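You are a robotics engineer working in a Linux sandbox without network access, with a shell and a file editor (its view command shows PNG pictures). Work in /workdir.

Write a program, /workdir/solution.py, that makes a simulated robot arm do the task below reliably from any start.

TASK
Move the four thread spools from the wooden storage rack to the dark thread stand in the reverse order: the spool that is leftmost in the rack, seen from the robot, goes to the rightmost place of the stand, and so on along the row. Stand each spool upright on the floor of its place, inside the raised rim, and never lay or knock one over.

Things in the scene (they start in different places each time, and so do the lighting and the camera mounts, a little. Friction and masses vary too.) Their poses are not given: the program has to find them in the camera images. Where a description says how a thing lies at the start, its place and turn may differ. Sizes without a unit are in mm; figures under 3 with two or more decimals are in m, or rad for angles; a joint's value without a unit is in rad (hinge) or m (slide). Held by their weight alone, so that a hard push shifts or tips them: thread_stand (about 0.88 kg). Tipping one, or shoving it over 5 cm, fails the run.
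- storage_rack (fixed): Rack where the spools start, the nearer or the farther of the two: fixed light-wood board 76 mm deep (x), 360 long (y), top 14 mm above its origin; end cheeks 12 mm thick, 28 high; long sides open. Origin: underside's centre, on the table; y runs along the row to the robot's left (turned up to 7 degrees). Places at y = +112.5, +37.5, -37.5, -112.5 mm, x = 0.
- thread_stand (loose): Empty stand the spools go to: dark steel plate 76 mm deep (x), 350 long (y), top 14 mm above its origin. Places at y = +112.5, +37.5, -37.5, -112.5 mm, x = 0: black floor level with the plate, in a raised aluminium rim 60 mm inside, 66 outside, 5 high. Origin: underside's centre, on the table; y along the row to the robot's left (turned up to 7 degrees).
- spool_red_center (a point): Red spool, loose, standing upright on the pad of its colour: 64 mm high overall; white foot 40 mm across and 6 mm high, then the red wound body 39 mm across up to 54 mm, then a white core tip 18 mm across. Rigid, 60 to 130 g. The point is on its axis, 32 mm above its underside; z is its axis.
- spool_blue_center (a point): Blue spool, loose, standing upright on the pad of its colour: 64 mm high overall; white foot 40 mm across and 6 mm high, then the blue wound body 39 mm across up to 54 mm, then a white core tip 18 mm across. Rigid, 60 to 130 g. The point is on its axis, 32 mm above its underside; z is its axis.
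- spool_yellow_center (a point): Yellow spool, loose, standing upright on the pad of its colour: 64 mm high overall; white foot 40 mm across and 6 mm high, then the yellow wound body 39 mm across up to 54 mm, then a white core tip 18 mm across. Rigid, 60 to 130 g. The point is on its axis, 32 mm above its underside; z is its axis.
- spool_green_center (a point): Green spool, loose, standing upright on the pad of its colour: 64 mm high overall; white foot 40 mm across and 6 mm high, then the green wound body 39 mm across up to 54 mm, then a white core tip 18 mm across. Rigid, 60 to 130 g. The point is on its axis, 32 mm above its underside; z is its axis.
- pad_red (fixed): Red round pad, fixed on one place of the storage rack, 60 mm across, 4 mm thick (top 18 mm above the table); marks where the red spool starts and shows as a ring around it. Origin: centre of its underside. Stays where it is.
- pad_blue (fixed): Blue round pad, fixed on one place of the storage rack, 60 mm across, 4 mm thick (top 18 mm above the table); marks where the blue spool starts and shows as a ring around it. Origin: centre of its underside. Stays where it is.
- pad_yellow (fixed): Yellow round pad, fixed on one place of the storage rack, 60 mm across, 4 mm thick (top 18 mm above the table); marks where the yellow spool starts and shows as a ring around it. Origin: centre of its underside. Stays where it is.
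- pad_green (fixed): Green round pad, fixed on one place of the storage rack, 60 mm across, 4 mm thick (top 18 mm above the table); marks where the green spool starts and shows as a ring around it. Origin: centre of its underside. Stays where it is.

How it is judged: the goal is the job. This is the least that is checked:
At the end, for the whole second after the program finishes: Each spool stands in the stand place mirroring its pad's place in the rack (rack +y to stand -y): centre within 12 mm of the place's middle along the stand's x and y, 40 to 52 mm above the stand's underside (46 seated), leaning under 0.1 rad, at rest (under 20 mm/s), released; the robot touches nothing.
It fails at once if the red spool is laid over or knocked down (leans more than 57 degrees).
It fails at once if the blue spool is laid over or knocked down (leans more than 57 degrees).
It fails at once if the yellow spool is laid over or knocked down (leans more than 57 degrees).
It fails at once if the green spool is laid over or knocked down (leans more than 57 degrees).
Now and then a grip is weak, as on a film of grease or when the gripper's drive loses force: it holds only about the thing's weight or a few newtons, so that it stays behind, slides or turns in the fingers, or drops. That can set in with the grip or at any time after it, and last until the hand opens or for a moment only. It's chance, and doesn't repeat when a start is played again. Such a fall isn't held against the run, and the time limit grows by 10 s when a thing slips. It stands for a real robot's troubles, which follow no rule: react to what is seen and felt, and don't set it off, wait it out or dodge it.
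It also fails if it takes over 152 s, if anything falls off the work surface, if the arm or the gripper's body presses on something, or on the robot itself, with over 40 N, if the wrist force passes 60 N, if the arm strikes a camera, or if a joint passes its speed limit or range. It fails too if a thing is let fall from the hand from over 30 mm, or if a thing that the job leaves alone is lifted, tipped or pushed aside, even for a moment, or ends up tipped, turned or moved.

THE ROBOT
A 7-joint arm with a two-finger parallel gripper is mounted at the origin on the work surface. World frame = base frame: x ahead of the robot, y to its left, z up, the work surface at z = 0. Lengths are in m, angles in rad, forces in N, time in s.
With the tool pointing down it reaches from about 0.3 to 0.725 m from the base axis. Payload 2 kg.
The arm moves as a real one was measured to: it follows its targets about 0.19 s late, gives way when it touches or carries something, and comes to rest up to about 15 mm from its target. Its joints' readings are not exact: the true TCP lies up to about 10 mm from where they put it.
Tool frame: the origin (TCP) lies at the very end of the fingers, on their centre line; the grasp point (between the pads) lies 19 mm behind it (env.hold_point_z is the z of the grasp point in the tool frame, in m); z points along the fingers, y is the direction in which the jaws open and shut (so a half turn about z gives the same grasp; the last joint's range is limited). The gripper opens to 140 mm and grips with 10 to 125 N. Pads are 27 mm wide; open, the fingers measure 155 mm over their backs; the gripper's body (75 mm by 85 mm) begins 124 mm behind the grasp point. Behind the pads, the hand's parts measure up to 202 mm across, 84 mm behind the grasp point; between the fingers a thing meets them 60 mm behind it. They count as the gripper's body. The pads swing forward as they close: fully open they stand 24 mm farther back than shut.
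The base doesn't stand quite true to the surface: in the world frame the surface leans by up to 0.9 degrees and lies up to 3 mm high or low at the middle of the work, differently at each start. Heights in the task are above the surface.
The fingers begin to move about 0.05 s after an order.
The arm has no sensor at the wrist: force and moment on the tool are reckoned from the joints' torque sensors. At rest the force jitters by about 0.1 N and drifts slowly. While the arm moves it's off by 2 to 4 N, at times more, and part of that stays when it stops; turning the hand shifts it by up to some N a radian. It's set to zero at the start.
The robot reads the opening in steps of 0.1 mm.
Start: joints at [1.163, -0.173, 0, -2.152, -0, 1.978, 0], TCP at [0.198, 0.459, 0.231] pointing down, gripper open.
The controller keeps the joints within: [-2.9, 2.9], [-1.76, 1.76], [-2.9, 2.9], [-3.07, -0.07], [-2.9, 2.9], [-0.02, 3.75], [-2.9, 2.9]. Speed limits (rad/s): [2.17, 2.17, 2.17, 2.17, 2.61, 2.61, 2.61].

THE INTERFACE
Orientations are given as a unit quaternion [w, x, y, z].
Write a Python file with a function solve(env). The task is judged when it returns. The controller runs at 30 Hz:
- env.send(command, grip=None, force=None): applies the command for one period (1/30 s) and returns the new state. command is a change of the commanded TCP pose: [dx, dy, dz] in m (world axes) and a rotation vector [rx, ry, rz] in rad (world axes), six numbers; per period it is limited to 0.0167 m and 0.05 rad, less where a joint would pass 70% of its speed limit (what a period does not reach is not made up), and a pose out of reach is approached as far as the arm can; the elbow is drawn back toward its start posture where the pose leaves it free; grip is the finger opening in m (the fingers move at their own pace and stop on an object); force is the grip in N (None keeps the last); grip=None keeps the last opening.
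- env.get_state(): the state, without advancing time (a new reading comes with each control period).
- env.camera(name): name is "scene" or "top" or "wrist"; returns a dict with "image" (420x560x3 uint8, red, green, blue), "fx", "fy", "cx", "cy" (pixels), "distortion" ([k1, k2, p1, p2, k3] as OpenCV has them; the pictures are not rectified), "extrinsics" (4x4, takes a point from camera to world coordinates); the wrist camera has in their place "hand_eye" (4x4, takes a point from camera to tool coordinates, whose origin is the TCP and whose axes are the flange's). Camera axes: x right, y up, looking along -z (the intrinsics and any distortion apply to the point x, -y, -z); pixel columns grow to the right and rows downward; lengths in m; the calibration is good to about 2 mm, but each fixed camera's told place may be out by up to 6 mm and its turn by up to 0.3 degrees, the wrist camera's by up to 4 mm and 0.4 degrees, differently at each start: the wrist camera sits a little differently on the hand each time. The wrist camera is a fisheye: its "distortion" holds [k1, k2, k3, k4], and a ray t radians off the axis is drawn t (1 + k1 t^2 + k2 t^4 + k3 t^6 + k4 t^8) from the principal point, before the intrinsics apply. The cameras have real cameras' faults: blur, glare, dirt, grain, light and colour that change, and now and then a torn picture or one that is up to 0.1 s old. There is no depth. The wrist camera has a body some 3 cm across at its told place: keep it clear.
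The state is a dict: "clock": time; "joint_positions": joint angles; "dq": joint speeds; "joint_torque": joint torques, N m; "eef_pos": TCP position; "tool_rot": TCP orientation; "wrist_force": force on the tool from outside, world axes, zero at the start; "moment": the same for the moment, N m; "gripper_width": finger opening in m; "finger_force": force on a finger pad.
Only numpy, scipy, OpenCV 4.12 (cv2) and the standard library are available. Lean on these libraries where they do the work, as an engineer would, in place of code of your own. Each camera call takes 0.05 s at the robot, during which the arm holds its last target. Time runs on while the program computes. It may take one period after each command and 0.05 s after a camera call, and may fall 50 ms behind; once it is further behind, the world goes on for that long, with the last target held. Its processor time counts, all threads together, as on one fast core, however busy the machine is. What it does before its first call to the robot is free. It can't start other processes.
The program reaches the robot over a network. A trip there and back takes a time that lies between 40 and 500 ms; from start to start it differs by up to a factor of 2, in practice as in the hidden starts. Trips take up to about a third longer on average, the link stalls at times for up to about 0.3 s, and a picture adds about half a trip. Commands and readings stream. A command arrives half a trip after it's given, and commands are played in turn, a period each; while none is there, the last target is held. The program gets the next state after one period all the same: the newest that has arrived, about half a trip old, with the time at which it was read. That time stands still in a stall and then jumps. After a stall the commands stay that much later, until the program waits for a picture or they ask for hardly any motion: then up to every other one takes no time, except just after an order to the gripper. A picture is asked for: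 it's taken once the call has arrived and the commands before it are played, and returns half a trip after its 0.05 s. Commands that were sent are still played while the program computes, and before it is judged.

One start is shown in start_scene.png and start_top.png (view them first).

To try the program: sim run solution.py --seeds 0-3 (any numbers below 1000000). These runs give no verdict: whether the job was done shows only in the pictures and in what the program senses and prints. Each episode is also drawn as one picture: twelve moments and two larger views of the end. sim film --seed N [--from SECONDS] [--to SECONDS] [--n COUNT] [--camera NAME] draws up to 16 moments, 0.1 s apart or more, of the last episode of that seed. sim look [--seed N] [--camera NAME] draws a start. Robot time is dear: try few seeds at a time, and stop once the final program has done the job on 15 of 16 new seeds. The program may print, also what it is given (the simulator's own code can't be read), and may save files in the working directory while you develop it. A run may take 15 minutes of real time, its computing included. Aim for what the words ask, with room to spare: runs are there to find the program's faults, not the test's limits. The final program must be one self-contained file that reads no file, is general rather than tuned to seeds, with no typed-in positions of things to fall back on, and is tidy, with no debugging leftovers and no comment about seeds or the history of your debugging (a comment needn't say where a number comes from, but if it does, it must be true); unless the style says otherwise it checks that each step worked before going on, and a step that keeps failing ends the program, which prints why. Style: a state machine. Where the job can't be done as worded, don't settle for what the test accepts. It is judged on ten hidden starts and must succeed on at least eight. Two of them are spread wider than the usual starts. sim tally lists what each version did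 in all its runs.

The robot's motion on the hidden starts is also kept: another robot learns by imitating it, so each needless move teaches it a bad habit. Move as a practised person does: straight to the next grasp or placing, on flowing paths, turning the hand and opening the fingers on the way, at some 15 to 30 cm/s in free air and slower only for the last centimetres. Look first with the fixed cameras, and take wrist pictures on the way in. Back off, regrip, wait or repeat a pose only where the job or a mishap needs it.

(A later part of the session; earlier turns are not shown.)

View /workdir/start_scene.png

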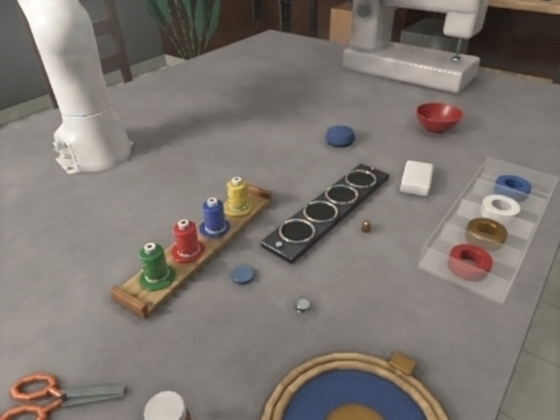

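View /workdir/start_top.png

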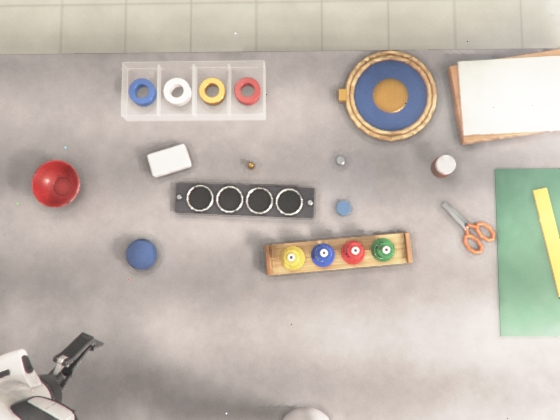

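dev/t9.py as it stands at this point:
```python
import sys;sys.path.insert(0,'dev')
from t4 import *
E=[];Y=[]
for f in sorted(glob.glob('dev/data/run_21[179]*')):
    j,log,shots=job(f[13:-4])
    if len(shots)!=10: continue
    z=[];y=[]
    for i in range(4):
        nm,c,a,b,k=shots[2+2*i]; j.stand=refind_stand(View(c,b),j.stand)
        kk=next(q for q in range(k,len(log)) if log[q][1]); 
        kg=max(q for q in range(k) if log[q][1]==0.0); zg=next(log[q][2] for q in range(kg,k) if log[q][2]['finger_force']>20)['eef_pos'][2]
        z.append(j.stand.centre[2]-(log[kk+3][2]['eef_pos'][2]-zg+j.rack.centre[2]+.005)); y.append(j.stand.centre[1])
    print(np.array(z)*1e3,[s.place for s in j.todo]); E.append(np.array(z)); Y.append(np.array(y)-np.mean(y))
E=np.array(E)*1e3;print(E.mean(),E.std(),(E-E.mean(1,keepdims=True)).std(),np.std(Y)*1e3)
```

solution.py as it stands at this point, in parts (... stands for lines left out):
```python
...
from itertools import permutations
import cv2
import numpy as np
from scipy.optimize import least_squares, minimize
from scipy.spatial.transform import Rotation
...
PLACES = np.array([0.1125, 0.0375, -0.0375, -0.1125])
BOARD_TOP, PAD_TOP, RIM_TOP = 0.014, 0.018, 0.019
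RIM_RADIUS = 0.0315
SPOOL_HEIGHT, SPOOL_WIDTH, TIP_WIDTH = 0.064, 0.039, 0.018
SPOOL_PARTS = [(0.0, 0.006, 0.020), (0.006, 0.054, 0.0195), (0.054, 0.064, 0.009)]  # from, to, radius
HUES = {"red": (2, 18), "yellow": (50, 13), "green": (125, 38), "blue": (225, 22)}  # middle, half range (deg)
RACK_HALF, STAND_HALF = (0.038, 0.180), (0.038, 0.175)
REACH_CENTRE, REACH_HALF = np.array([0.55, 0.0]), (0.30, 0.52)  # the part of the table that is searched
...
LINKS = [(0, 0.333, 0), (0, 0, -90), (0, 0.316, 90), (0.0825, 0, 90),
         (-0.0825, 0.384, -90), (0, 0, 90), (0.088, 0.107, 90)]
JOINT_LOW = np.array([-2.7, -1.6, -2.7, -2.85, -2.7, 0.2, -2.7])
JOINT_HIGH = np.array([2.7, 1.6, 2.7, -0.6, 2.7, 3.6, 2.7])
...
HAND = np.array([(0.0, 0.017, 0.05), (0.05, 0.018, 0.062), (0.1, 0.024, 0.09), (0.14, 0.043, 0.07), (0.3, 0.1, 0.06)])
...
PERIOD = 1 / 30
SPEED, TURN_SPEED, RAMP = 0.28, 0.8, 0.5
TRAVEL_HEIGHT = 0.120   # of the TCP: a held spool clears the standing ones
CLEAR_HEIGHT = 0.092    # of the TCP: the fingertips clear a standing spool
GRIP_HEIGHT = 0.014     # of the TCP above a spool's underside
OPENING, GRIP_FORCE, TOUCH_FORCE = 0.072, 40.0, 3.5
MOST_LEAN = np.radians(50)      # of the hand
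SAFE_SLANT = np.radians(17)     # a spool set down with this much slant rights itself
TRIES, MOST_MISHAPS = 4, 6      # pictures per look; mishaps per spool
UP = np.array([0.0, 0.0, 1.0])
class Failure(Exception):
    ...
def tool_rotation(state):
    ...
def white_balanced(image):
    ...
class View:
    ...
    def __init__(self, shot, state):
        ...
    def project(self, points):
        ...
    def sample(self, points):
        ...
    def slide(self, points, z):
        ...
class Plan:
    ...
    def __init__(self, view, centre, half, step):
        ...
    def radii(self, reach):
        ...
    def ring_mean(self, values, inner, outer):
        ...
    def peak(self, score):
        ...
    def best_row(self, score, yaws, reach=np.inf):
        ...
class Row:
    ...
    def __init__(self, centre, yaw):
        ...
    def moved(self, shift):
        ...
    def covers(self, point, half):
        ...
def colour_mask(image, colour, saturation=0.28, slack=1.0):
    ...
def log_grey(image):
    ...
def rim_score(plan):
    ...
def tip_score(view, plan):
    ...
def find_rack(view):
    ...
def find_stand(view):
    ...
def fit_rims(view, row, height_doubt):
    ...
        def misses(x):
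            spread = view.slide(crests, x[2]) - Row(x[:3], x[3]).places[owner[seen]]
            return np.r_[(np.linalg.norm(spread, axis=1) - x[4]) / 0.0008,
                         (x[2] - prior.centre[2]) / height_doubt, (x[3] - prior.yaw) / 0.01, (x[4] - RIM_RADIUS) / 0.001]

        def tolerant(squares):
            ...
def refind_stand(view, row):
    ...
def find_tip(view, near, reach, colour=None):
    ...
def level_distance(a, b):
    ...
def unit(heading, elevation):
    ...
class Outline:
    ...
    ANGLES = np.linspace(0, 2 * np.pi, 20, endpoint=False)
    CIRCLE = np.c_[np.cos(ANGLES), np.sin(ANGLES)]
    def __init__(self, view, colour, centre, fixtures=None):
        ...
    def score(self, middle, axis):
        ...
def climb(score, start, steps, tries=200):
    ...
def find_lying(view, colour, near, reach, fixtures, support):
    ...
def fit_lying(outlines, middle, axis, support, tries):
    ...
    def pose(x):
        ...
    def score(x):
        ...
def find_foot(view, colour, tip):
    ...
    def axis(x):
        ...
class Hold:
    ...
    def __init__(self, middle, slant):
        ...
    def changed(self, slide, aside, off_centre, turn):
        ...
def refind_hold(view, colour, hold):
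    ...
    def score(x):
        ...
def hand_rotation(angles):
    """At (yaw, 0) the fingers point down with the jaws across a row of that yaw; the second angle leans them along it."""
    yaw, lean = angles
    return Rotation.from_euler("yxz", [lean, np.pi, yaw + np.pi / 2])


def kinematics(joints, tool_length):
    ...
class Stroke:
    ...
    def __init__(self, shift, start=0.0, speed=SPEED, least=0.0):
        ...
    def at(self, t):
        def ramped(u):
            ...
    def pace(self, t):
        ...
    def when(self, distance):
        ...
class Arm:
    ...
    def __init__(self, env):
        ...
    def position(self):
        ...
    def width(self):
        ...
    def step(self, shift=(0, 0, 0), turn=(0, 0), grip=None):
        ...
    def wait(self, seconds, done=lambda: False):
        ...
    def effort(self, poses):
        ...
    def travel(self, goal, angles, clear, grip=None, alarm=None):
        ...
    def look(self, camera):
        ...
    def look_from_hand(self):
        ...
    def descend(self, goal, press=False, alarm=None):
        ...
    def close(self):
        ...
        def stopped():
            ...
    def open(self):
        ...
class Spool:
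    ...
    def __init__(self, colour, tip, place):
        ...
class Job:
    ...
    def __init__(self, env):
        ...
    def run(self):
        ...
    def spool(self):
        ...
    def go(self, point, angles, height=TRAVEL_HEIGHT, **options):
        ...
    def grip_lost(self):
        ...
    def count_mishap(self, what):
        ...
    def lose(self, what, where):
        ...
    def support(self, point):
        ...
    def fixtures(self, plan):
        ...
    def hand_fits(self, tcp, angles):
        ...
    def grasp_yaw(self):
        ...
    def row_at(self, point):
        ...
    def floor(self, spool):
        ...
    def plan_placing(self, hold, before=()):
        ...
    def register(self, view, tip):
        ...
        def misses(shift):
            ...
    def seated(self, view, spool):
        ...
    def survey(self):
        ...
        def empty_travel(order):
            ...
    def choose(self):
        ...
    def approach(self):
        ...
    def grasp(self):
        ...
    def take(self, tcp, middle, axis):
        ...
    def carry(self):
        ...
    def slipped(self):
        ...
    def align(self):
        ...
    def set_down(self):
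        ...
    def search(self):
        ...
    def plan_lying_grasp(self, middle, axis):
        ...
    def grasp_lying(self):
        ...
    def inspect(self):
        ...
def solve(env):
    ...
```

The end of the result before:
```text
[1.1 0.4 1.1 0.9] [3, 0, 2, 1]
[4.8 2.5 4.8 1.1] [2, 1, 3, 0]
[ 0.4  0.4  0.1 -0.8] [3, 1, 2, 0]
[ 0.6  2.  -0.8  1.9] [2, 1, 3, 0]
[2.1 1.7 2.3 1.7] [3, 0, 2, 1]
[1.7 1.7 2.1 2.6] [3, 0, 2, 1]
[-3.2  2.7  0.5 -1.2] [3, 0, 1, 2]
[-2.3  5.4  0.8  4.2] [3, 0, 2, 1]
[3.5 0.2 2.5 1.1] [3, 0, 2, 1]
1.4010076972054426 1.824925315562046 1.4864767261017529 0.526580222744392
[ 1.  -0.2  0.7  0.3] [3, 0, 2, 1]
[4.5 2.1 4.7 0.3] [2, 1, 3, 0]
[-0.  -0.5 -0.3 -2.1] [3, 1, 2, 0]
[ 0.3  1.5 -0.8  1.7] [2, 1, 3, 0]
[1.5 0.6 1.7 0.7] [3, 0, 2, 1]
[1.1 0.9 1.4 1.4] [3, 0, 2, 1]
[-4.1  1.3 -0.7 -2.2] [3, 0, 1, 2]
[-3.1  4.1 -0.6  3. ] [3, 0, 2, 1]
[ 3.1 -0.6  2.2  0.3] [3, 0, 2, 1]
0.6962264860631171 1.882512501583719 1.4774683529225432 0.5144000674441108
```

```bash
cd /workdir; wc -l solution.py; awk 'length>120{print FILENAME": "FNR}' solution.py; sed -n 1,45p solution.py; sed -n '/^class Arm/,$p' solution.py
```

```text
925 solution.py
solution.py: 228
solution.py: 401
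solution.py: 485
solution.py: 698
solution.py: 903
"""Move four thread spools from the storage rack to the thread stand, in reverse order.

The overhead camera finds the rack, the spools and the stand. A wrist picture above each spool and
each place corrects that estimate, and each spool is lowered until it is felt to stand. A spool that
slips out of the fingers is searched for and taken up again, with a leaning hand if it has toppled.
"""
from itertools import permutations

import cv2
import numpy as np
from scipy.optimize import least_squares, minimize
from scipy.spatial.transform import Rotation

cv2.setNumThreads(1)

# The things (m).
PLACES = np.array([0.1125, 0.0375, -0.0375, -0.1125])
BOARD_TOP, PAD_TOP, RIM_TOP = 0.014, 0.018, 0.019
RIM_RADIUS = 0.0315
SPOOL_HEIGHT, SPOOL_WIDTH, TIP_WIDTH = 0.064, 0.039, 0.018
SPOOL_PARTS = [(0.0, 0.006, 0.020), (0.006, 0.054, 0.0195), (0.054, 0.064, 0.009)]  # from, to, radius
HUES = {"red": (2, 18), "yellow": (50, 13), "green": (125, 38), "blue": (225, 22)}  # middle, half range (deg)
RACK_HALF, STAND_HALF = (0.038, 0.180), (0.038, 0.175)
REACH_CENTRE, REACH_HALF = np.array([0.55, 0.0]), (0.30, 0.52)  # the part of the table that is searched

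# The arm: modified Denavit-Hartenberg rows (a, d, alpha), and the joint ranges less a margin.
LINKS = [(0, 0.333, 0), (0, 0, -90), (0, 0.316, 90), (0.0825, 0, 90),
         (-0.0825, 0.384, -90), (0, 0, 90), (0.088, 0.107, 90)]
JOINT_LOW = np.array([-2.7, -1.6, -2.7, -2.85, -2.7, 0.2, -2.7])
JOINT_HIGH = np.array([2.7, 1.6, 2.7, -0.6, 2.7, 3.6, 2.7])
# The half-open hand's outline: distance behind the TCP, half size along the tool's x and along its y.
HAND = np.array([(0.0, 0.017, 0.05), (0.05, 0.018, 0.062), (0.1, 0.024, 0.09), (0.14, 0.043, 0.07), (0.3, 0.1, 0.06)])

# The motion.
PERIOD = 1 / 30
SPEED, TURN_SPEED, RAMP = 0.28, 0.8, 0.5
TRAVEL_HEIGHT = 0.120   # of the TCP: a held spool clears the standing ones
CLEAR_HEIGHT = 0.092    # of the TCP: the fingertips clear a standing spool
GRIP_HEIGHT = 0.014     # of the TCP above a spool's underside
OPENING, GRIP_FORCE, TOUCH_FORCE = 0.072, 40.0, 3.5
MOST_LEAN = np.radians(50)      # of the hand
SAFE_SLANT = np.radians(17)     # a spool set down with this much slant rights itself
TRIES, MOST_MISHAPS = 4, 6      # pictures per look; mishaps per spool
UP = np.array([0.0, 0.0, 1.0])

class Arm:
    """Streams commands and keeps track of the commanded position and hand angles."""

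    def __init__(self, env):
        self.env = env
        self.state = env.get_state()
        self.target, self.rotation = self.position.copy(), tool_rotation(self.state)
        x_axis = self.rotation.apply([1, 0, 0])
        self.angles = np.array([np.arctan2(x_axis[1], x_axis[0]) - np.pi / 2, 0.0])
        self.tool_length = np.linalg.norm(self.position - kinematics(self.state["joint_positions"], 0)[0])
        self.trip = 0.25

    @property
    def position(self):
        return np.asarray(self.state["eef_pos"])

    @property
    def width(self):
        return self.state["gripper_width"]

    def step(self, shift=(0, 0, 0), turn=(0, 0), grip=None):
        self.target, self.angles = self.target + shift, self.angles + turn
        rotation = hand_rotation(self.angles)
        command = np.r_[shift, (rotation * self.rotation.inv()).as_rotvec()]
        self.rotation = rotation
        self.state = self.env.send(command, grip=grip, force=GRIP_FORCE)

    def wait(self, seconds, done=lambda: False):
        for _ in range(round(seconds / PERIOD)):
            if done():
                break
            self.step()

    def effort(self, poses):
        """The joint travel needed to pass through the (position, angles) poses; infinite if out of reach."""
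        joints, travel = np.array(self.state["joint_positions"]), 0.0
        here = np.r_[self.target, self.angles]
        for position, angles in poses:
            for point in np.linspace(here, np.r_[position, angles], 16)[[*range(1, 16), -1, -1]]:
                tcp, rotation, jacobian = kinematics(joints, self.tool_length)
                error = np.r_[point[:3] - tcp, (hand_rotation(point[3:]) * Rotation.from_matrix(rotation.T)).as_rotvec()]
                change = jacobian.T @ np.linalg.solve(jacobian @ jacobian.T + 1e-4 * np.eye(6), error)
                joints, travel = joints + change, travel + np.linalg.norm(change)
                if np.any(joints < JOINT_LOW) or np.any(joints > JOINT_HIGH):
                    return np.inf
            here = point
        return travel

    def travel(self, goal, angles, clear, grip=None, alarm=None):
        """Go to the goal, setting off sideways only once the TCP has risen to the height `clear`.

        If the alarm goes off on the way, brake and return False.
        """
        shift, turn = goal - self.target, angles - self.angles
        rise = Stroke(shift * UP, speed=0.22)
        start = rise.when(clear - self.target[2]) if self.target[2] < clear else 0.0
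        leaning = max(abs(angles[1]), abs(self.angles[1])) > 0.1
        turning = Stroke(turn, speed=TURN_SPEED * (0.7 if leaning else 1)).time
        across = Stroke(shift * (1 - UP), start, least=turning)
        turn = Stroke(turn, start, least=across.time, speed=TURN_SPEED)
        if shift[2] < 0:
            rise = Stroke(shift * UP, least=across.time)
        for t in np.arange(0, max(rise.end, across.end), PERIOD):
            move, swing = rise.pace(t) + across.pace(t), turn.pace(t)
            self.step(move, swing, grip)
            grip = None
            if alarm and alarm():
                for share in np.linspace(1, 0, 9)[1:]:
                    self.step(share * move, share * swing)
                return False
        return True

    def look(self, camera):
        before = self.env.get_state()["clock"]
        shot = self.env.camera(camera)
        self.state = self.env.get_state()
        self.trip += 0.5 * (np.clip((self.state["clock"] - before - 0.05) / 1.5, 0.04, 0.7) - self.trip)
        return View(shot, self.state)

    def look_from_hand(self):
        """A wrist picture, timed so that the lagging arm has just come to rest."""
        self.wait(0.4)
        view = self.look("wrist")
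        behind = self.rotation * tool_rotation(self.state).inv()
        if np.linalg.norm(self.target - self.position) > 0.03 or behind.magnitude() > 0.1:
            # The controller cut some commands short: send what is missing.
            for share in np.diff(np.cos(np.linspace(np.pi, 0, 30))) / 2:
                self.env.send(share * np.r_[self.target - view.state["eef_pos"], behind.as_rotvec()])
            self.wait(0.4)
            view = self.look("wrist")
        return view

    def descend(self, goal, press=False, alarm=None):
        """Line up over the goal and come down on it, slowly at the end. Returns whether something was touched.

        With `press`, the command goes on below the goal until the yielding arm feels a touch.
        """
        sag = self.position - self.target
        creep = np.clip(sag / 2, -0.003, 0.003) * (1 - UP)    # the part of the sag that fades by itself
        shift = goal - self.target - sag + creep
        side = Stroke(shift * (1 - UP), speed=0.08)
        fast = Stroke((shift[2] + 0.012) * UP, max(side.end - 0.45, 0), 0.18)
        slow = Stroke(-(0.036 if press else 0.014) * UP, fast.end - 0.35, 0.03, 0.6)
        lag, forces = 0.25 + self.trip, []
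        for t in np.arange(0, slow.end + lag + 0.5, PERIOD):
            move = side.pace(t) + fast.pace(t) + slow.pace(t)
            error = goal - self.position
            if t > max(side.end, fast.end - 0.15) + lag and error[2] < -0.002:
                move[:2] += np.clip(error[:2] * 0.5 / lag, -0.01, 0.01) * PERIOD
            forces.append(self.state["wrist_force"][2])
            push = np.mean(forces[-2:]) - np.median(forces[:round((fast.end + lag) / PERIOD)])
            if push > (TOUCH_FORCE if error[2] > -0.012 else 2 * TOUCH_FORCE):
                return True
            arrived = t > slow.end and error[2] > -0.006 and np.linalg.norm(error[:2]) < 0.004
            if (arrived and not press) or (alarm and alarm()):
                break
            self.step(move)
        return False

    def close(self):
        """Shut the fingers and wait until they have stopped."""
        widths = [self.width] * 3

        def stopped():
            widths.append(self.width)
            gripping = self.state["finger_force"] > 0.8 * GRIP_FORCE
            return self.width < SPOOL_WIDTH + 0.004 and abs(widths[-2 if gripping else -4] - self.width) < 0.0005

        self.step(grip=0.0)
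        self.wait(1.5 + self.trip, stopped)

    def open(self):
        """Open the fingers while taking the load off the arm, so that the hand stays where it is."""
        slack = max(self.position[2] - self.target[2], 0)
        for _ in range(8):
            self.step(slack / 8 * UP, grip=OPENING)


# ---------------------------------------------------------------- the job

class Spool:
    """A spool: `tip` is where it stands (None once it is lost or held), `place` is its place in the stand."""

    def __init__(self, colour, tip, place):
        self.colour, self.tip, self.place = colour, tip, place
        self.last_seen = tip
        self.mishaps = 0


class Job:
    """The state machine: each state is a method that returns the next one."""

    def __init__(self, env):
        self.arm = Arm(env)
        self.overhead = self.rack = self.stand = None
        self.spools, self.todo = [], []
        self.registered = False
        self.shift = np.zeros(3)    # from the overhead camera's world to the arm's
        self.jaw_centre = 0.0       # the tool y at which the wrist camera sees a held spool
        self.hold = self.grip_width = self.place_angles = self.place_goal = None
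        self.lying = None           # the toppled spool's outline, middle and axis

    def run(self):
        state = self.survey
        try:
            while state:
                state = state()
        except Failure as why:
            print("Stopped:", why)

    # ---- helpers

    @property
    def spool(self):
        return self.todo[0]

    def go(self, point, angles, height=TRAVEL_HEIGHT, **options):
        """Travel to above the point."""
        return self.arm.travel(np.r_[point[:2], self.shift[2] + height], np.array(angles, float),
                               self.shift[2] + CLEAR_HEIGHT, **options)

    def grip_lost(self):
        return self.arm.width < self.grip_width - 0.007

    def count_mishap(self, what):
        spool = self.spool
        spool.mishaps += 1
        if spool.mishaps > MOST_MISHAPS:
            raise Failure(f"too many mishaps with the {spool.colour} spool; last, it {what}")
        print(f"The {spool.colour} spool {what}.")

    def lose(self, what, where):
        """Count a mishap that leaves the current spool's pose unknown, and go looking for it."""
        self.count_mishap(what)
        self.spool.tip, self.spool.last_seen = None, where
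        return self.search

    def support(self, point):
        """The height of what lies under the point."""
        if self.rack.covers(point, RACK_HALF):
            return self.rack.centre[2]
        if self.stand.covers(point, STAND_HALF):
            return self.stand.centre[2] - RIM_TOP + BOARD_TOP
        return self.shift[2]

    def fixtures(self, plan):
        """Where a plan shows things of the current spool's colour that were there from the start."""
        mask = colour_mask(self.overhead.sample(plan.points - self.shift), self.spool.colour)
        return plan.ring_mean(mask, 0, 0.006) > 0.2

    def hand_fits(self, tcp, angles):
        """Whether the hand in this pose keeps off the other standing spools."""
        rim = SPOOL_WIDTH / 2 * np.c_[Outline.CIRCLE, np.zeros(len(Outline.CIRCLE))]
        skin = np.vstack([np.zeros(3), rim - 0.01 * UP, rim - 0.03 * UP])
        for other in self.spools:
            if other is not self.spool and other.tip is not None:
                x, y, z = hand_rotation(angles).inv().apply(other.tip + skin - tcp).T
                half_x, half_y = (np.interp(-z, HAND[:, 0], half, left=0) for half in HAND.T[1:])
                if np.any((abs(x) < half_x) & (abs(y) < half_y)):
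                    return False
        return True

    def grasp_yaw(self):
        """Jaws across the row, or turned as little as it takes to keep them off the other spools."""
        tcp = self.spool.tip - (SPOOL_HEIGHT - GRIP_HEIGHT) * UP
        yaws = self.row_at(tcp).yaw - np.radians([0, 20, -20, 40, -40, 65, 90])
        return next((yaw for yaw in yaws if self.hand_fits(tcp, (yaw, 0))), yaws[0])

    def row_at(self, point):
        return self.stand if self.stand.covers(point, STAND_HALF) else self.rack

    def floor(self, spool):
        """The middle of the floor of the spool's place."""
        return self.stand.places[spool.place] - (RIM_TOP - BOARD_TOP) * UP

    def plan_placing(self, hold, before=()):
        """(effort, hand angles) for standing a spool so held in its place, after passing the poses `before`."""
        lean = np.clip(hold.slant, -MOST_LEAN, MOST_LEAN) if abs(hold.slant) > 0.06 else 0.0
        if lean == 0:
            return 0.0, (self.stand.yaw, 0.0)
        plans = [(np.inf, None)]
        for angles in (self.stand.yaw, lean), (self.stand.yaw - np.pi, lean):
            tcp = self.floor(self.spool) - hand_rotation(angles).apply(hold.foot)
            if abs(hold.slant - lean) < SAFE_SLANT and self.hand_fits(tcp, angles):
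                plans.append((self.arm.effort([*before, (tcp + 0.1 * UP, angles), (tcp, angles)]), angles))
        return min(plans, key=lambda plan: plan[0])

    def register(self, view, tip):
        """Tie the overhead estimates to the arm. The spacing of the tips gives their height."""
        others = [(s.tip, find_tip(view, s.tip + tip - self.spool.tip, 0.01)) for s in self.todo[1:]]
        known, found = map(np.array, zip((self.spool.tip, tip), *[pair for pair in others if pair[1] is not None]))

        def misses(shift):
            return np.r_[(view.slide(found, known[0, 2] + shift[2]) - known - shift)[:, :2].ravel() / 0.001, shift[2] / 0.006]

        self.shift = least_squares(misses, np.zeros(3)).x
        self.rack, self.stand = self.rack.moved(self.shift), self.stand.moved(self.shift)
        for spool in self.spools:
            spool.tip = spool.tip + self.shift
        self.registered = True

    def seated(self, view, spool):
        """Whether the picture shows the spool standing on the floor of its place."""
        floor = self.floor(spool)
        tip = find_tip(view, floor + SPOOL_HEIGHT * UP, 0.02)
        if tip is None:
            return False
        foot = find_foot(view, spool.colour, tip)
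        return level_distance(tip, floor) < 0.0105 and level_distance(foot, floor) < 0.0115

    # ---- states

    def survey(self):
        """Find the rack, the spools and the stand from above, and choose the order."""
        for _ in range(2 * TRIES):
            view = self.overhead = self.arm.look("top")
            self.rack, colours = find_rack(view)
            self.stand = find_stand(view)
            tips = [find_tip(view, place + SPOOL_HEIGHT * UP, 0.02) for place in self.rack.places]
            if self.stand and all(tip is not None for tip in tips):
                break
        else:
            raise Failure("the overhead camera does not show the rack, the four spools and the stand")
        self.spools = [Spool(c, tip, place) for c, tip, place in zip(colours, tips, reversed(range(len(PLACES))))]

        def empty_travel(order):
            starts = [self.arm.position] + [self.stand.places[s.place] for s in order]
            return sum(level_distance(s.tip, start) for s, start in zip(order, starts))

        self.todo = list(min(permutations(self.spools), key=empty_travel))
        return self.approach

    def choose(self):
        if not self.todo:
            return self.inspect
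        return self.search if self.spool.tip is None else self.approach

    def approach(self):
        """Go to above a standing spool and see exactly where it is."""
        spool = self.spool
        self.go(spool.tip, (self.grasp_yaw(), 0), grip=OPENING)
        for _ in range(2):
            view = self.arm.look_from_hand()
            tip = find_tip(view, spool.tip, 0.035)
            if tip is not None:
                break
        else:
            return self.lose("is not where it stood", spool.tip)
        if not self.registered and not any(s.mishaps for s in self.spools):
            self.register(view, tip)
        spool.tip = view.slide(tip, spool.tip[2])
        return self.grasp

    def grasp(self):
        spool = self.spool
        return self.take(spool.tip - (SPOOL_HEIGHT - GRIP_HEIGHT) * UP, spool.tip - SPOOL_HEIGHT / 2 * UP, UP)

    def take(self, tcp, middle, axis):
        """Come down around the spool, shut the fingers and check that it is between them."""
        arm = self.arm
        if arm.width < OPENING - 0.005:
            raise Failure("the fingers do not open")
        tcp = tcp - arm.rotation.apply([0, self.jaw_centre, 0])
        if arm.descend(tcp) and arm.position[2] > tcp[2] + 0.012:
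            return self.lose("could not be reached: the fingers met something", middle)
        arm.close()
        if abs(arm.width - SPOOL_WIDTH) > 0.006:
            return self.lose("was not gripped", middle)
        to_tool = tool_rotation(arm.state).inv()
        (x, _, z), axis = to_tool.apply(middle - arm.position), to_tool.apply(axis)
        self.hold = Hold(np.array([x, self.jaw_centre, z]), np.arctan2(axis[0], -axis[2]))
        self.grip_width, self.spool.tip = arm.width, None
        return self.carry

    def carry(self):
        """Take the spool to above its place, upright."""
        effort, self.place_angles = self.plan_placing(self.hold)
        if effort == np.inf:
            raise Failure(f"the {self.spool.colour} spool is held so askew that it cannot be stood in its place")
        foot = hand_rotation(self.place_angles).apply(self.hold.foot)
        height = max(TRAVEL_HEIGHT, TRAVEL_HEIGHT - GRIP_HEIGHT - 0.004 - foot[2])
        if not self.go(self.floor(self.spool) - foot, self.place_angles, height, alarm=self.grip_lost):
            return self.slipped
        return self.align

    def slipped(self):
        """The fingers have closed further: either they have caught the tip or the spool is gone."""
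        arm, where = self.arm, self.arm.position
        arm.wait(0.3, lambda: arm.width < TIP_WIDTH / 2)
        if abs(arm.width - TIP_WIDTH) > 0.005:
            return self.lose("slipped out of the fingers", where)
        self.count_mishap("slid down and hangs by its tip")
        self.hold = Hold(np.array([0, self.jaw_centre, -0.007]) - SPOOL_HEIGHT / 2 * self.hold.axis, self.hold.slant)
        self.grip_width = arm.width
        return self.carry

    def align(self):
        """See the place and the held spool in one picture."""
        arm = self.arm
        for attempt in range(TRIES):
            view = arm.look_from_hand()
            if self.grip_lost():
                return self.slipped
            stand, hold = refind_stand(view, self.stand), refind_hold(view, self.spool.colour, self.hold)
            if stand and (hold or attempt):
                break
        else:
            raise Failure("the wrist camera does not show the stand")
        hold = hold or self.hold    # too dark to be seen, but the fingers feel it
        turned = abs(hold.slant - self.hold.slant) > 0.12 and abs(hold.slant - self.place_angles[1]) > 0.15
        self.stand, self.hold = stand, hold
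        if turned:
            self.count_mishap("turned in the fingers")
            return self.carry
        if self.place_angles[1] == 0:
            self.jaw_centre = hold.middle[1]
        self.place_goal = self.floor(self.spool) - tool_rotation(view.state).apply(hold.foot)
        return self.set_down

    def set_down(self):
        """Lower the spool until it is felt to stand, and let go."""
        arm, spool = self.arm, self.spool
        touched = arm.descend(self.place_goal, press=True, alarm=self.grip_lost)
        error, dropped = arm.position - self.place_goal, self.grip_lost()
        if error[2] > 0.03 and not dropped:
            self.count_mishap("met something above its place")
            return self.carry
        arm.open()
        as_expected = touched and -0.013 < error[2] < 0.008 and np.linalg.norm(error[:2]) < 0.006
        if dropped or not as_expected or self.place_angles[1] != 0:
            return self.lose("may not stand firmly", self.floor(spool))
        spool.tip = self.floor(spool) + SPOOL_HEIGHT * UP
        self.todo.pop(0)
        return self.choose

    def search(self):
        """Find out where and how the spool has come to rest."""
        arm, spool = self.arm, self.spool
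        arm.open()
        near = np.r_[spool.last_seen[:2], self.shift[2] + SPOOL_WIDTH / 2]
        yaw = self.row_at(near).yaw
        for aside, height, reach in (0.0, TRAVEL_HEIGHT, 0.14), (0.1, 0.24, 0.3), (-0.06, 0.24, 0.3):
            self.go(near + aside * self.rack.along, (yaw, 0), height)
            view = arm.look_from_hand()
            if self.stand.covers(near, STAND_HALF):
                self.stand = refind_stand(view, self.stand) or self.stand
            tip = find_tip(view, np.r_[near[:2], self.support(near) + SPOOL_HEIGHT], reach, spool.colour)
            if tip is not None:
                spool.tip = view.slide(tip, self.support(tip) + SPOOL_HEIGHT)
                if self.seated(view, spool):
                    self.todo.pop(0)
                    return self.choose
                right_above = level_distance(spool.tip, arm.position) < 0.02 and self.grasp_yaw() == yaw
                return self.grasp if right_above else self.approach
            pose = find_lying(view, spool.colour, near, reach, self.fixtures, self.support)
            if pose and tool_rotation(view.state).inv().apply(pose[0] - arm.position)[0] > -0.03:
                # The fingers may hide part of it: look again with the camera right above it.
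                self.go(pose[0] + 0.075 * self.rack.along, (yaw, 0))
                view = arm.look_from_hand()
                pose = find_lying(view, spool.colour, np.r_[pose[0][:2], near[2]], 0.06, self.fixtures, self.support)
            if pose:
                self.lying = Outline(view, spool.colour, pose[0], self.fixtures), *pose
                return self.grasp_lying
        raise Failure(f"the {spool.colour} spool is nowhere to be seen")

    def plan_lying_grasp(self, middle, axis):
        """Hand angles from which the toppled spool can be taken and stood up, or None."""
        heading = np.arctan2(axis[1], axis[0]) - np.pi / 2
        for lean in np.radians([45, 35, 25, 55]):
            plans = []
            for half_turns in range(-2, 3):
                angles = np.array([heading + half_turns * np.pi, lean if half_turns % 2 else -lean])
                rotation = hand_rotation(angles)
                tcp = middle + rotation.apply([0, 0, 0.008])
                if abs(angles[0] - self.arm.angles[0]) < 4.5 and self.hand_fits(tcp, angles):
                    x, _, z = rotation.inv().apply(axis)
                    before = [(tcp + height * UP, angles) for height in (0.1, 0, 0.1)]
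                    effort, _ = self.plan_placing(Hold(np.array([0, 0, -0.008]), np.arctan2(x, -z)), before)
                    plans.append((effort, angles))
            effort, angles = min(plans, key=lambda plan: plan[0], default=(np.inf, None))
            if effort < np.inf:
                return angles
        return None

    def grasp_lying(self):
        """Take a toppled spool with the hand leaning over its tip, so that leaning it back stands the spool up."""
        spool = self.spool
        outline, middle, axis = self.lying
        spool.last_seen = middle
        angles = self.plan_lying_grasp(middle, axis)
        if angles is None:
            if all(other.tip is None for other in self.todo):
                raise Failure(f"the {spool.colour} spool has toppled where the hand cannot stand it up")
            self.todo.append(self.todo.pop(0))
            return self.choose
        self.go(middle, angles)
        view = self.arm.look_from_hand()
        outlines = [outline, Outline(view, spool.colour, middle, self.fixtures)]
        score, middle, seen_axis = max((fit_lying(outlines, middle, sign * axis, self.support, 400) for sign in (1, -1)),
                                       key=lambda fit: fit[0])
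        if score < 0.35 or seen_axis @ axis < 0.9:
            return self.lose("does not lie as it seemed to", middle)
        return self.take(middle + self.arm.rotation.apply([0, 0, 0.008]), middle, seen_axis)

    def inspect(self):
        """Rise over the stand and check that every spool is seated."""
        self.go(self.stand.centre, (self.stand.yaw, 0), 0.15)
        for _ in range(2):
            view = self.arm.look_from_hand()
            self.stand = refind_stand(view, self.stand) or self.stand
            self.todo = [spool for spool in self.spools if not self.seated(view, spool)]
            if not self.todo:
                print("All four spools stand in their places.")
                return None
        for spool in self.todo:
            spool.tip, spool.last_seen = None, self.stand.places[spool.place]
        return self.lose("is not seated in its place", self.spool.last_seen)


def solve(env):
    Job(env).run()
```

```bash
cd /workdir; python3 - <<'E'
s=open('solution.py').read()
def rep(a,b):
    global s
    assert a in s,a
    s=s.replace(a,b)
rep('''        return self.arm.width < self.grip_width - 0.007
''','''        """Whether the fingers have closed further; until they do, the spool is where the hand is."""
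        if self.arm.width < self.grip_width - 0.007:
            return True
        self.spool.last_seen = self.arm.position
        return False
''')
rep("        arm, where = self.arm, self.arm.position\n","        arm = self.arm\n")
rep('self.lose("slipped out of the fingers", where)','self.lose("slipped out of the fingers", self.spool.last_seen)')
rep('''        lean = np.clip(hold.slant, -MOST_LEAN, MOST_LEAN) if abs(hold.slant) > 0.06 else 0.0
        if lean == 0:
            return 0.0, (self.stand.yaw, 0.0)
        plans = [(np.inf, None)]
''','''        upright_hand = 0.0, (self.stand.yaw, 0.0)
        if abs(hold.slant) < 0.06:
            return upright_hand
        lean, plans = np.clip(hold.slant, -MOST_LEAN, MOST_LEAN), [(np.inf, None)]
''')
rep('''        return min(plans, key=lambda plan: plan[0])

    def register''','''        best = min(plans, key=lambda plan: plan[0])
        return upright_hand if best[0] == np.inf and abs(hold.slant) < SAFE_SLANT else best

    def register''')
rep('''                error = np.r_[point[:3] - tcp, (hand_rotation(point[3:]) * Rotation.from_matrix(rotation.T)).as_rotvec()]''','''                turn = hand_rotation(point[3:]) * Rotation.from_matrix(rotation.T)
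                error = np.r_[point[:3] - tcp, turn.as_rotvec()]''')
rep('''            return np.r_[(view.slide(found, known[0, 2] + shift[2]) - known - shift)[:, :2].ravel() / 0.001, shift[2] / 0.006]''','''            spread = view.slide(found, known[0, 2] + shift[2]) - known - shift
            return np.r_[spread[:, :2].ravel() / 0.001, shift[2] / 0.006]''')
rep('''        score, middle, seen_axis = max((fit_lying(outlines, middle, sign * axis, self.support, 400) for sign in (1, -1)),
                                       key=lambda fit: fit[0])''','''        fits = [fit_lying(outlines, middle, sign * axis, self.support, 400) for sign in (1, -1)]
        score, middle, seen_axis = max(fits, key=lambda fit: fit[0])''')
rep('''"""At (yaw, 0) the fingers point down with the jaws across a row of that yaw; the second angle leans them along it."""''','''"""For (yaw, lean): the jaws lie across a row of that yaw, and the fingers point down, leaning along it."""''')
rep('''            return np.r_[(np.linalg.norm(spread, axis=1) - x[4]) / 0.0008,
                         (x[2] - prior.centre[2]) / height_doubt, (x[3] - prior.yaw) / 0.01, (x[4] - RIM_RADIUS) / 0.001]''','''            priors = (x[2:] - [prior.centre[2], prior.yaw, RIM_RADIUS]) / [height_doubt, 0.01, 0.001]
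            return np.r_[(np.linalg.norm(spread, axis=1) - x[4]) / 0.0008, priors]''')
open('solution.py','w').write(s)
E
awk 'length>120{print FNR}' solution.py; python3 dev/t9.py | tail -1; sim run solution.py --seeds 100-115
```

```text
0.6962264860631171 1.882512501583719 1.4774683529225432 0.5144000674441108
seed 100: ran (43.98 s, 0.21 s of it while the program computed)
  peaks (forces smoothed over 0.04 s; joint_speed as a share of its limit): {'wrist_N': 6.56, 'joint_speed': 0.5}
  printed:
    All four spools stand in their places.
seed 101: ran (44.33 s, 0.22 s of it while the program computed)
  peaks (forces smoothed over 0.04 s; joint_speed as a share of its limit): {'wrist_N': 11.13, 'joint_speed': 0.43}
  printed:
    All four spools stand in their places.
seed 102: ran (41.71 s, 0.21 s of it while the program computed)
  peaks (forces smoothed over 0.04 s; joint_speed as a share of its limit): {'wrist_N': 6.71, 'joint_speed': 0.45}
  printed:
    All four spools stand in their places.
seed 103: ran (46.21 s, 0.2 s of it while the program computed)
  peaks (forces smoothed over 0.04 s; joint_speed as a share of its limit): {'wrist_N': 9.73, 'joint_speed': 0.5}
  printed:
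    All four spools stand in their places.
seed 104: ran (47.79 s, 0.22 s of it while the program computed)
  peaks (forces smoothed over 0.04 s; joint_speed as a share of its limit): {'wrist_N': 7.3, 'joint_speed': 0.53}
  printed:
    The yellow spool slipped out of the fingers.
    All four spools stand in their places.
seed 105: ran (41.21 s, 0.22 s of it while the program computed)
  peaks (forces smoothed over 0.04 s; joint_speed as a share of its limit): {'wrist_N': 6.88, 'joint_speed': 0.39}
  printed:
    All four spools stand in their places.
seed 106: ran (43.33 s, 0.23 s of it while the program computed)
  peaks (forces smoothed over 0.04 s; joint_speed as a share of its limit): {'wrist_N': 13.54, 'joint_speed': 0.37}
  printed:
    All four spools stand in their places.
seed 107: ran (42.83 s, 0.16 s of it while the program computed)
  peaks (forces smoothed over 0.04 s; joint_speed as a share of its limit): {'wrist_N': 8.53, 'joint_speed': 0.49}
  printed:
    All four spools stand in their places.
seed 108: ran (44.21 s, 0.18 s of it while the program computed)
  peaks (forces smoothed over 0.04 s; joint_speed as a share of its limit): {'wrist_N': 7.63, 'joint_speed': 0.44}
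  printed:
    All four spools stand in their places.
seed 109: ran (45.56 s, 0.21 s of it while the program computed)
  peaks (forces smoothed over 0.04 s; joint_speed as a share of its limit): {'wrist_N': 10.47, 'joint_speed': 0.4}
  printed:
    All four spools stand in their places.
seed 110: ran (43.39 s, 0.15 s of it while the program computed)
  peaks (forces smoothed over 0.04 s; joint_speed as a share of its limit): {'wrist_N': 7.32, 'joint_speed': 0.4}
  printed:
    All four spools stand in their places.
seed 111: ran (48.28 s, 0.24 s of it while the program computed)
  peaks (forces smoothed over 0.04 s; joint_speed as a share of its limit): {'wrist_N': 7.54, 'joint_speed': 0.44}
  printed:
    The red spool slipped out of the fingers.
    All four spools stand in their places.
seed 112: ran (44.29 s, 0.24 s of it while the program computed)
  peaks (forces smoothed over 0.04 s; joint_speed as a share of its limit): {'wrist_N': 10.22, 'joint_speed': 0.41}
  printed:
    All four spools stand in their places.
seed 113: ran (46.79 s, 0.36 s of it while the program computed)
  peaks (forces smoothed over 0.04 s; joint_speed as a share of its limit): {'wrist_N': 7.37, 'joint_speed': 0.43}
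  printed:
    All four spools stand in their places.
seed 114: ran (43.22 s, 0.22 s of it while the program computed)
  peaks (forces smoothed over 0.04 s; joint_speed as a share of its limit): {'wrist_N': 9.3, 'joint_speed': 0.34}
  printed:
    All four spools stand in their places.
seed 115: ran (43.08 s, 0.26 s of it while the program computed)
  peaks (forces smoothed over 0.04 s; joint_speed as a share of its limit): {'wrist_N': 7.81, 'joint_speed': 0.48}
  printed:
    All four spools stand in their places.
seed 100 drawn, picture: /workdir/pics/film_51_100.png
seed 101 drawn, picture: /workdir/pics/film_51_101.png
seed 102 drawn, picture: /workdir/pics/film_51_102.png
seed 103 drawn, picture: /workdir/pics/film_51_103.png
seed 104 drawn, picture: /workdir/pics/film_51_104.png
seed 105 drawn, picture: /workdir/pics/film_51_105.png
seed 106 drawn, picture: /workdir/pics/film_51_106.png
seed 107 drawn, picture: /workdir/pics/film_51_107.png
seed 108 drawn, picture: /workdir/pics/film_51_108.png
seed 109 drawn, picture: /workdir/pics/film_51_109.png
seed 110 drawn, picture: /workdir/pics/film_51_110.png
seed 111 drawn, picture: /workdir/pics/film_51_111.png
seed 112 drawn, picture: /workdir/pics/film_51_112.png
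seed 113 drawn, picture: /workdir/pics/film_51_113.png
seed 114 drawn, picture: /workdir/pics/film_51_114.png
seed 115 drawn, picture: /workdir/pics/film_51_115.png
16 run
```

```bash
cd /workdir; python3 - <<'E'
import cv2,numpy as np
ims=[cv2.imread('pics/film_51_%d.png'%s) for s in range(100,116)]
t=[np.vstack([cv2.resize(i[450:675,900:1200],(450,338)),cv2.resize(i[675:,:600],(450,338))[:,:]]) for i in ims]
t=[np.hstack([cv2.resize(i[500:660,950:1150],(375,300)),i[720:1125,200:440][:405][::1][:,:][0:405][0:405]][0:1]+[cv2.resize(i[700:1125,220:420],(141,300))]) for i in ims]
cv2.imwrite('pics/m.png',np.vstack([np.hstack(t[i:i+4]) for i in range(0,16,4)]))
E
sim tally; sim film --seed 104 --n 16; sim film --seed 111 --n 16
```

View /workdir/pics/m.png

View /workdir/pics/film_51_104.png

View /workdir/pics/film_51_111.png

```text
version 1, dev/cap.py: 8 runs, on seeds 0-7; peak wrist force 0 N, highest fall 0 mm, largest shift of a thing to be left alone 0 mm
version 2, dev/probe.py: 2 runs, on seeds 1-2; peak wrist force 2 N, highest fall 0 mm, largest shift of a thing to be left alone 0 mm
version 3, dev/logged.py: 3 runs, on seeds 1-3; peak wrist force 7 N, highest fall 0 mm, largest shift of a thing to be left alone 0 mm
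version 4, dev/logged.py: 4 runs, on seeds 4-7; peak wrist force 6 N, highest fall 64 mm, largest shift of a thing to be left alone 88 mm
version 5, dev/logged.py: 8 runs, on seeds 10-17; peak wrist force 10 N, highest fall 0 mm, largest shift of a thing to be left alone 0 mm
version 6, dev/logged.py: 4 runs, on seeds 4-7; peak wrist force 10 N, highest fall 67 mm, largest shift of a thing to be left alone 120 mm
version 7, dev/logged.py: 2 runs, on seeds 20-21; peak wrist force 9 N, highest fall 3 mm, largest shift of a thing to be left alone 0 mm
version 8, dev/logged.py: 4 runs, on seeds 22-25; peak wrist force 10 N, highest fall 85 mm, largest shift of a thing to be left alone 23 mm
version 9, solution.py as it stands: 16 runs, on seeds 100-115; peak wrist force 14 N, highest fall 0 mm, largest shift of a thing to be left alone 0 mm
picture: /workdir/pics/part_1_104.png
picture: /workdir/pics/part_2_111.png
```

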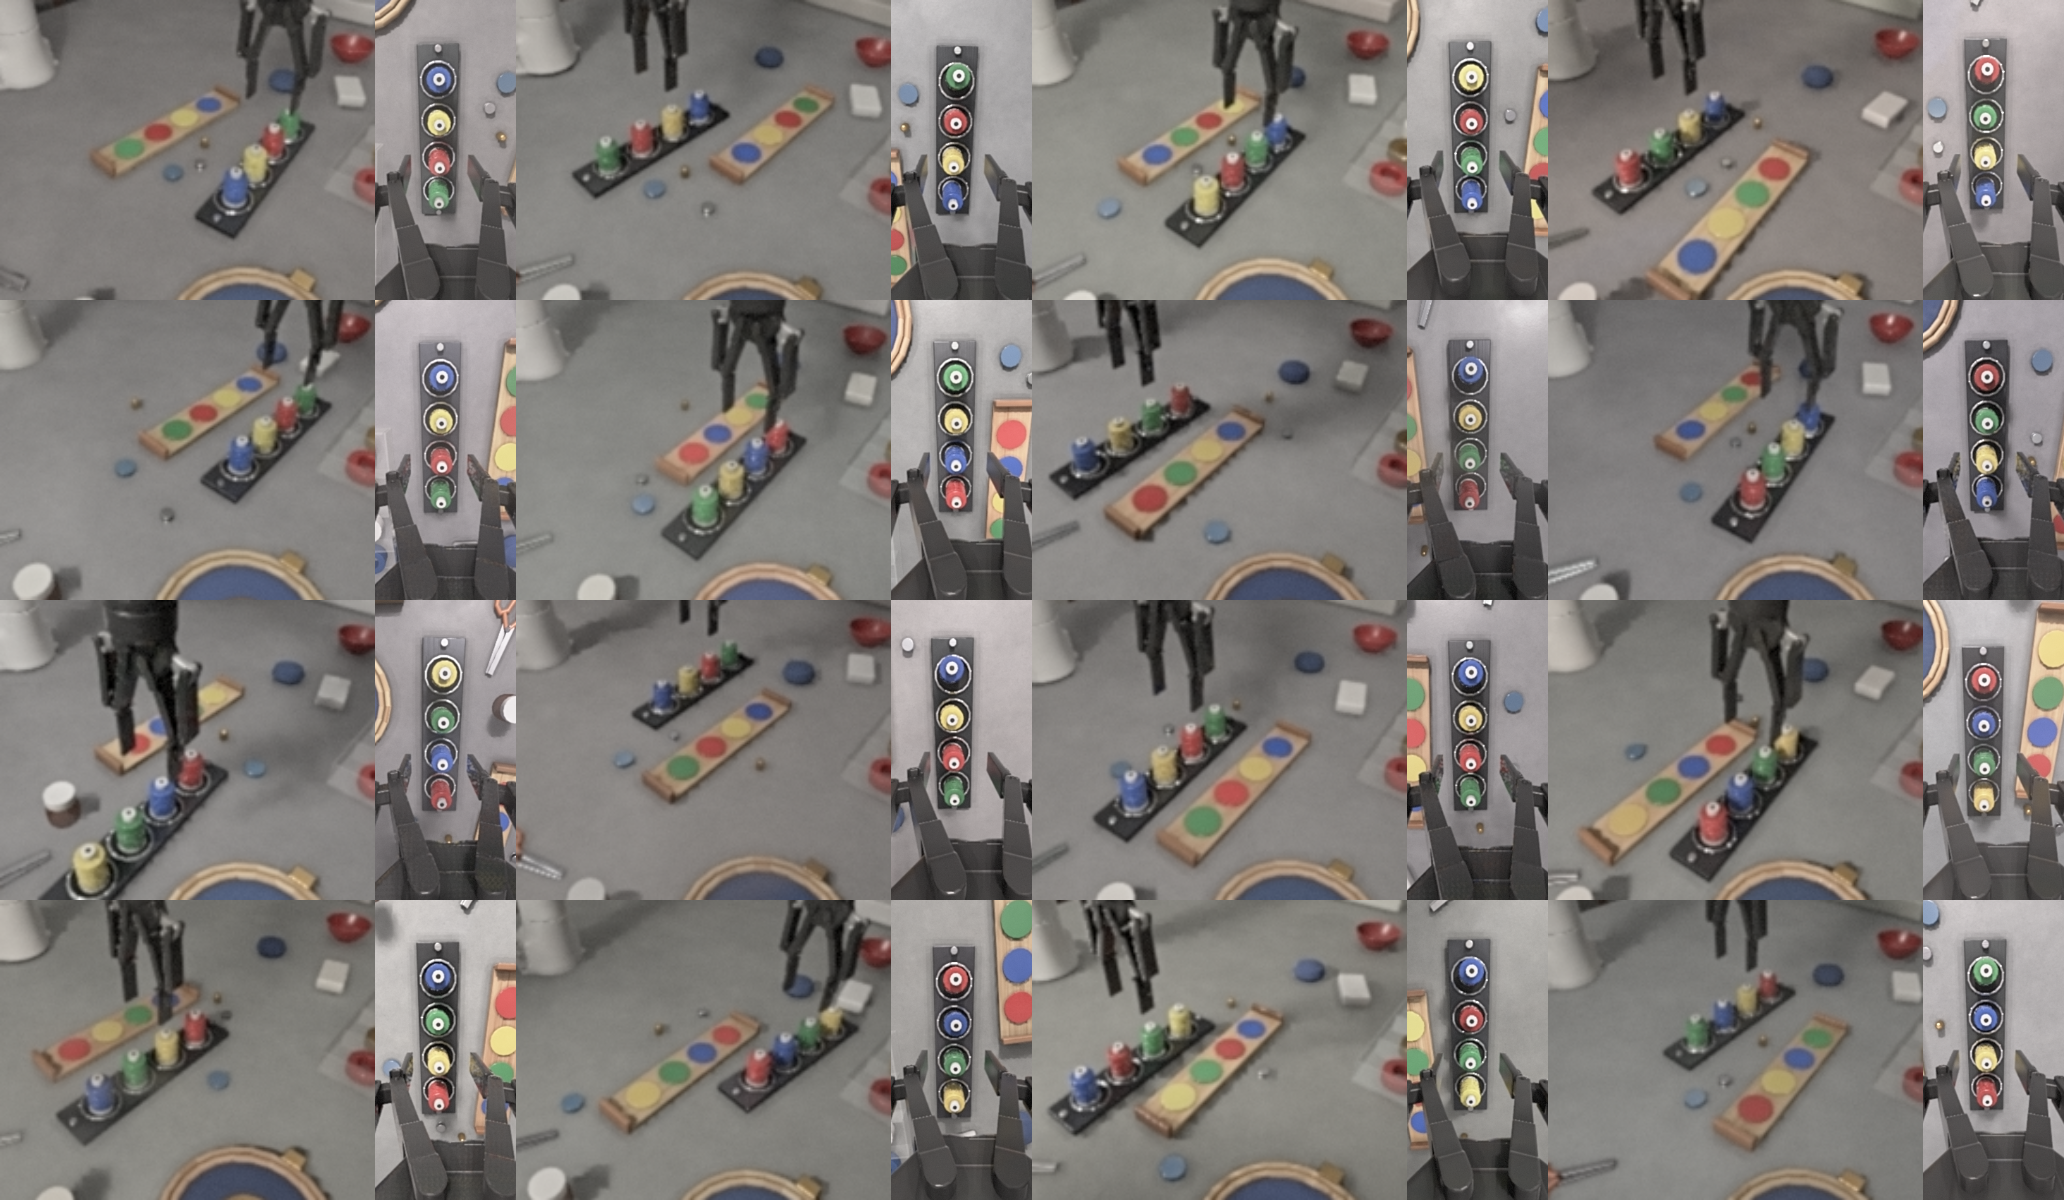

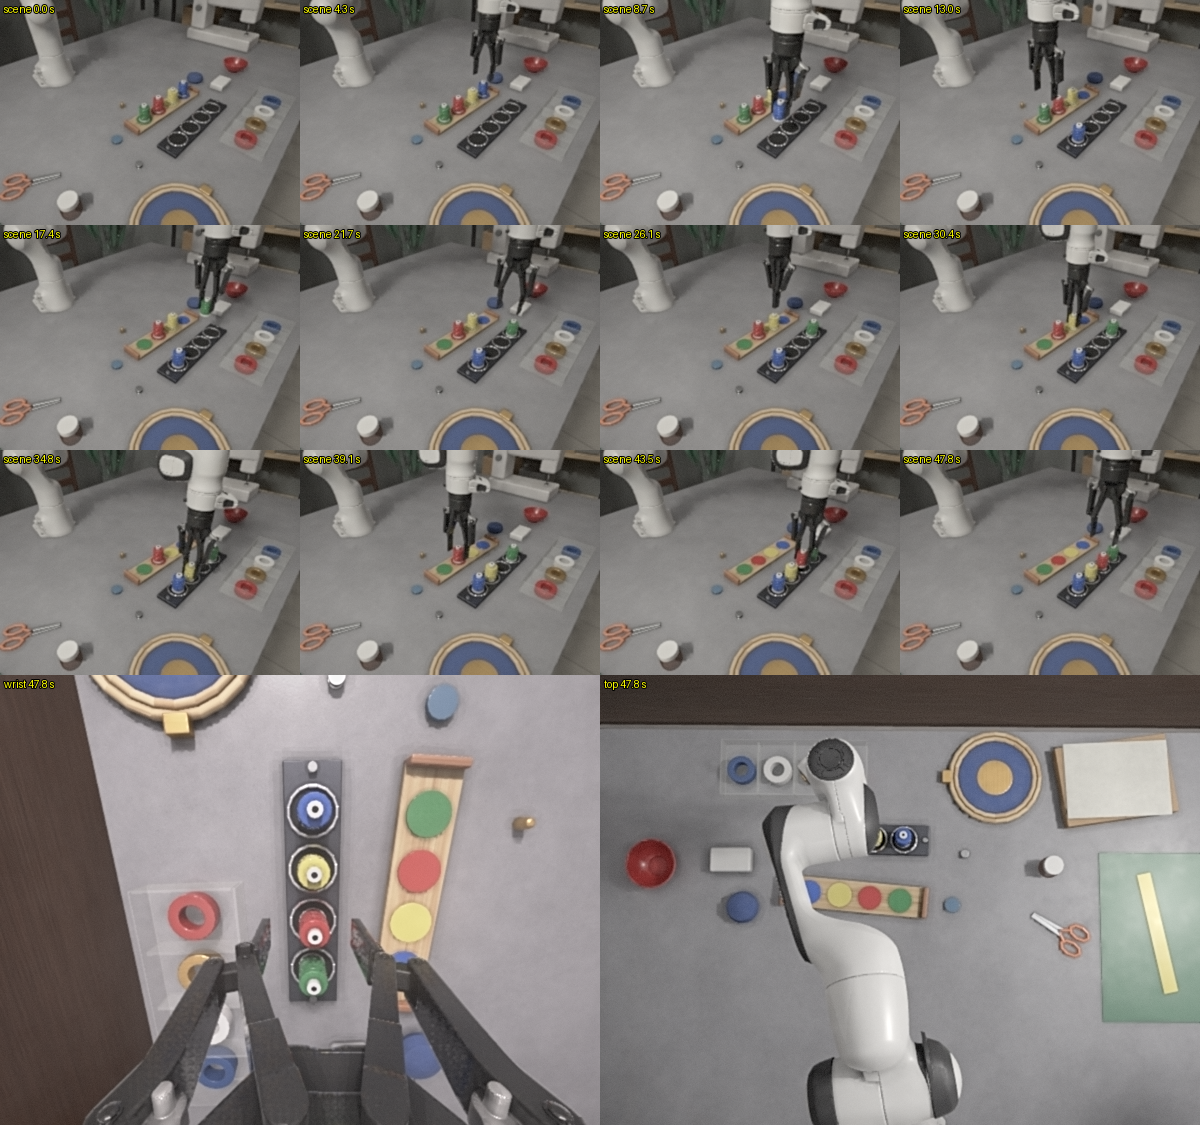

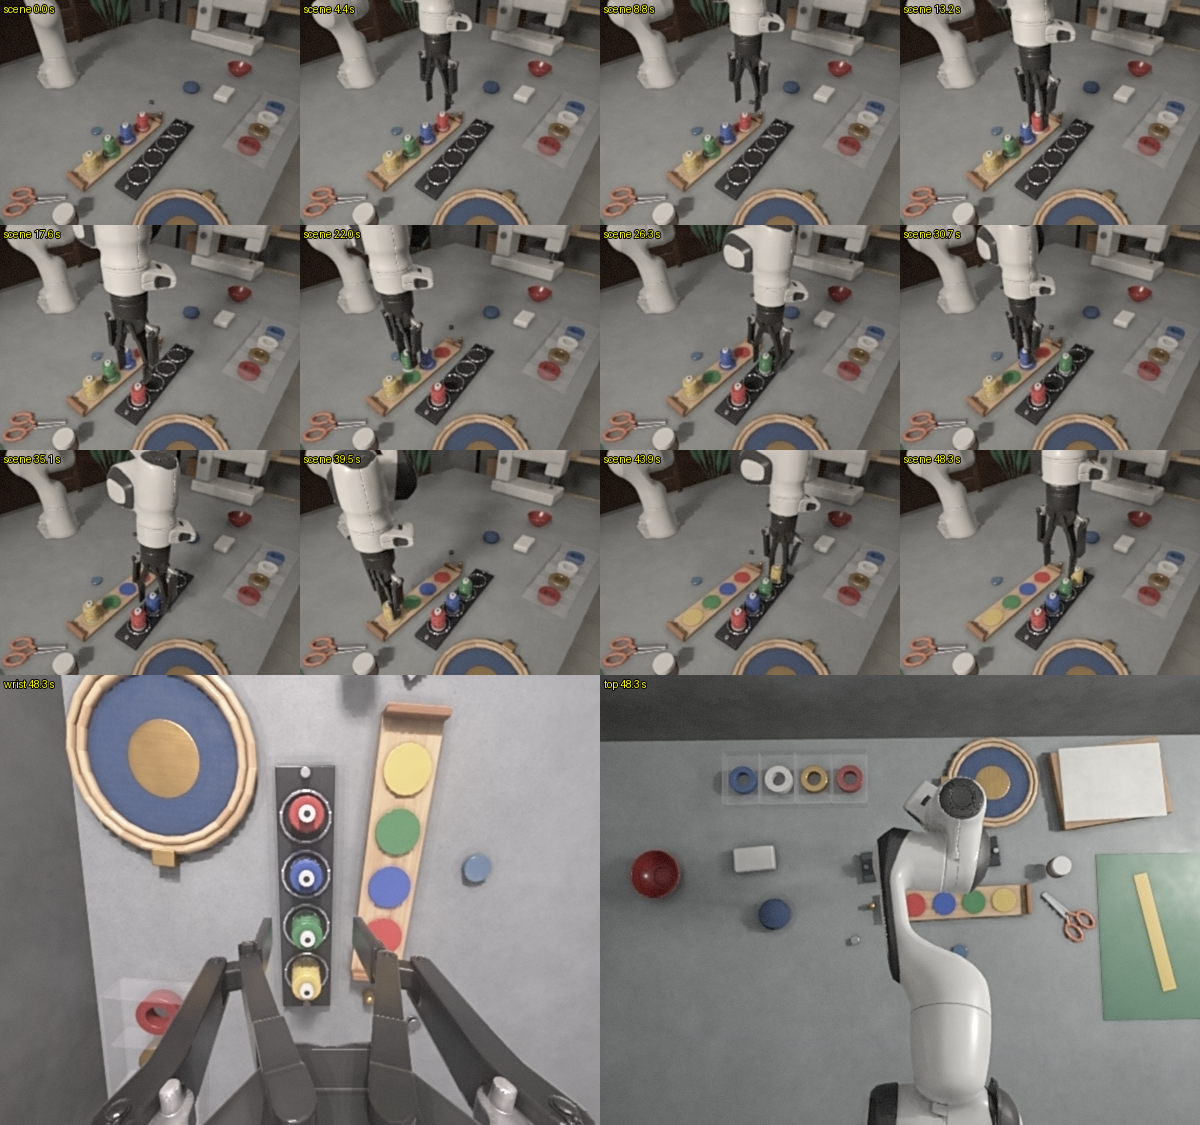

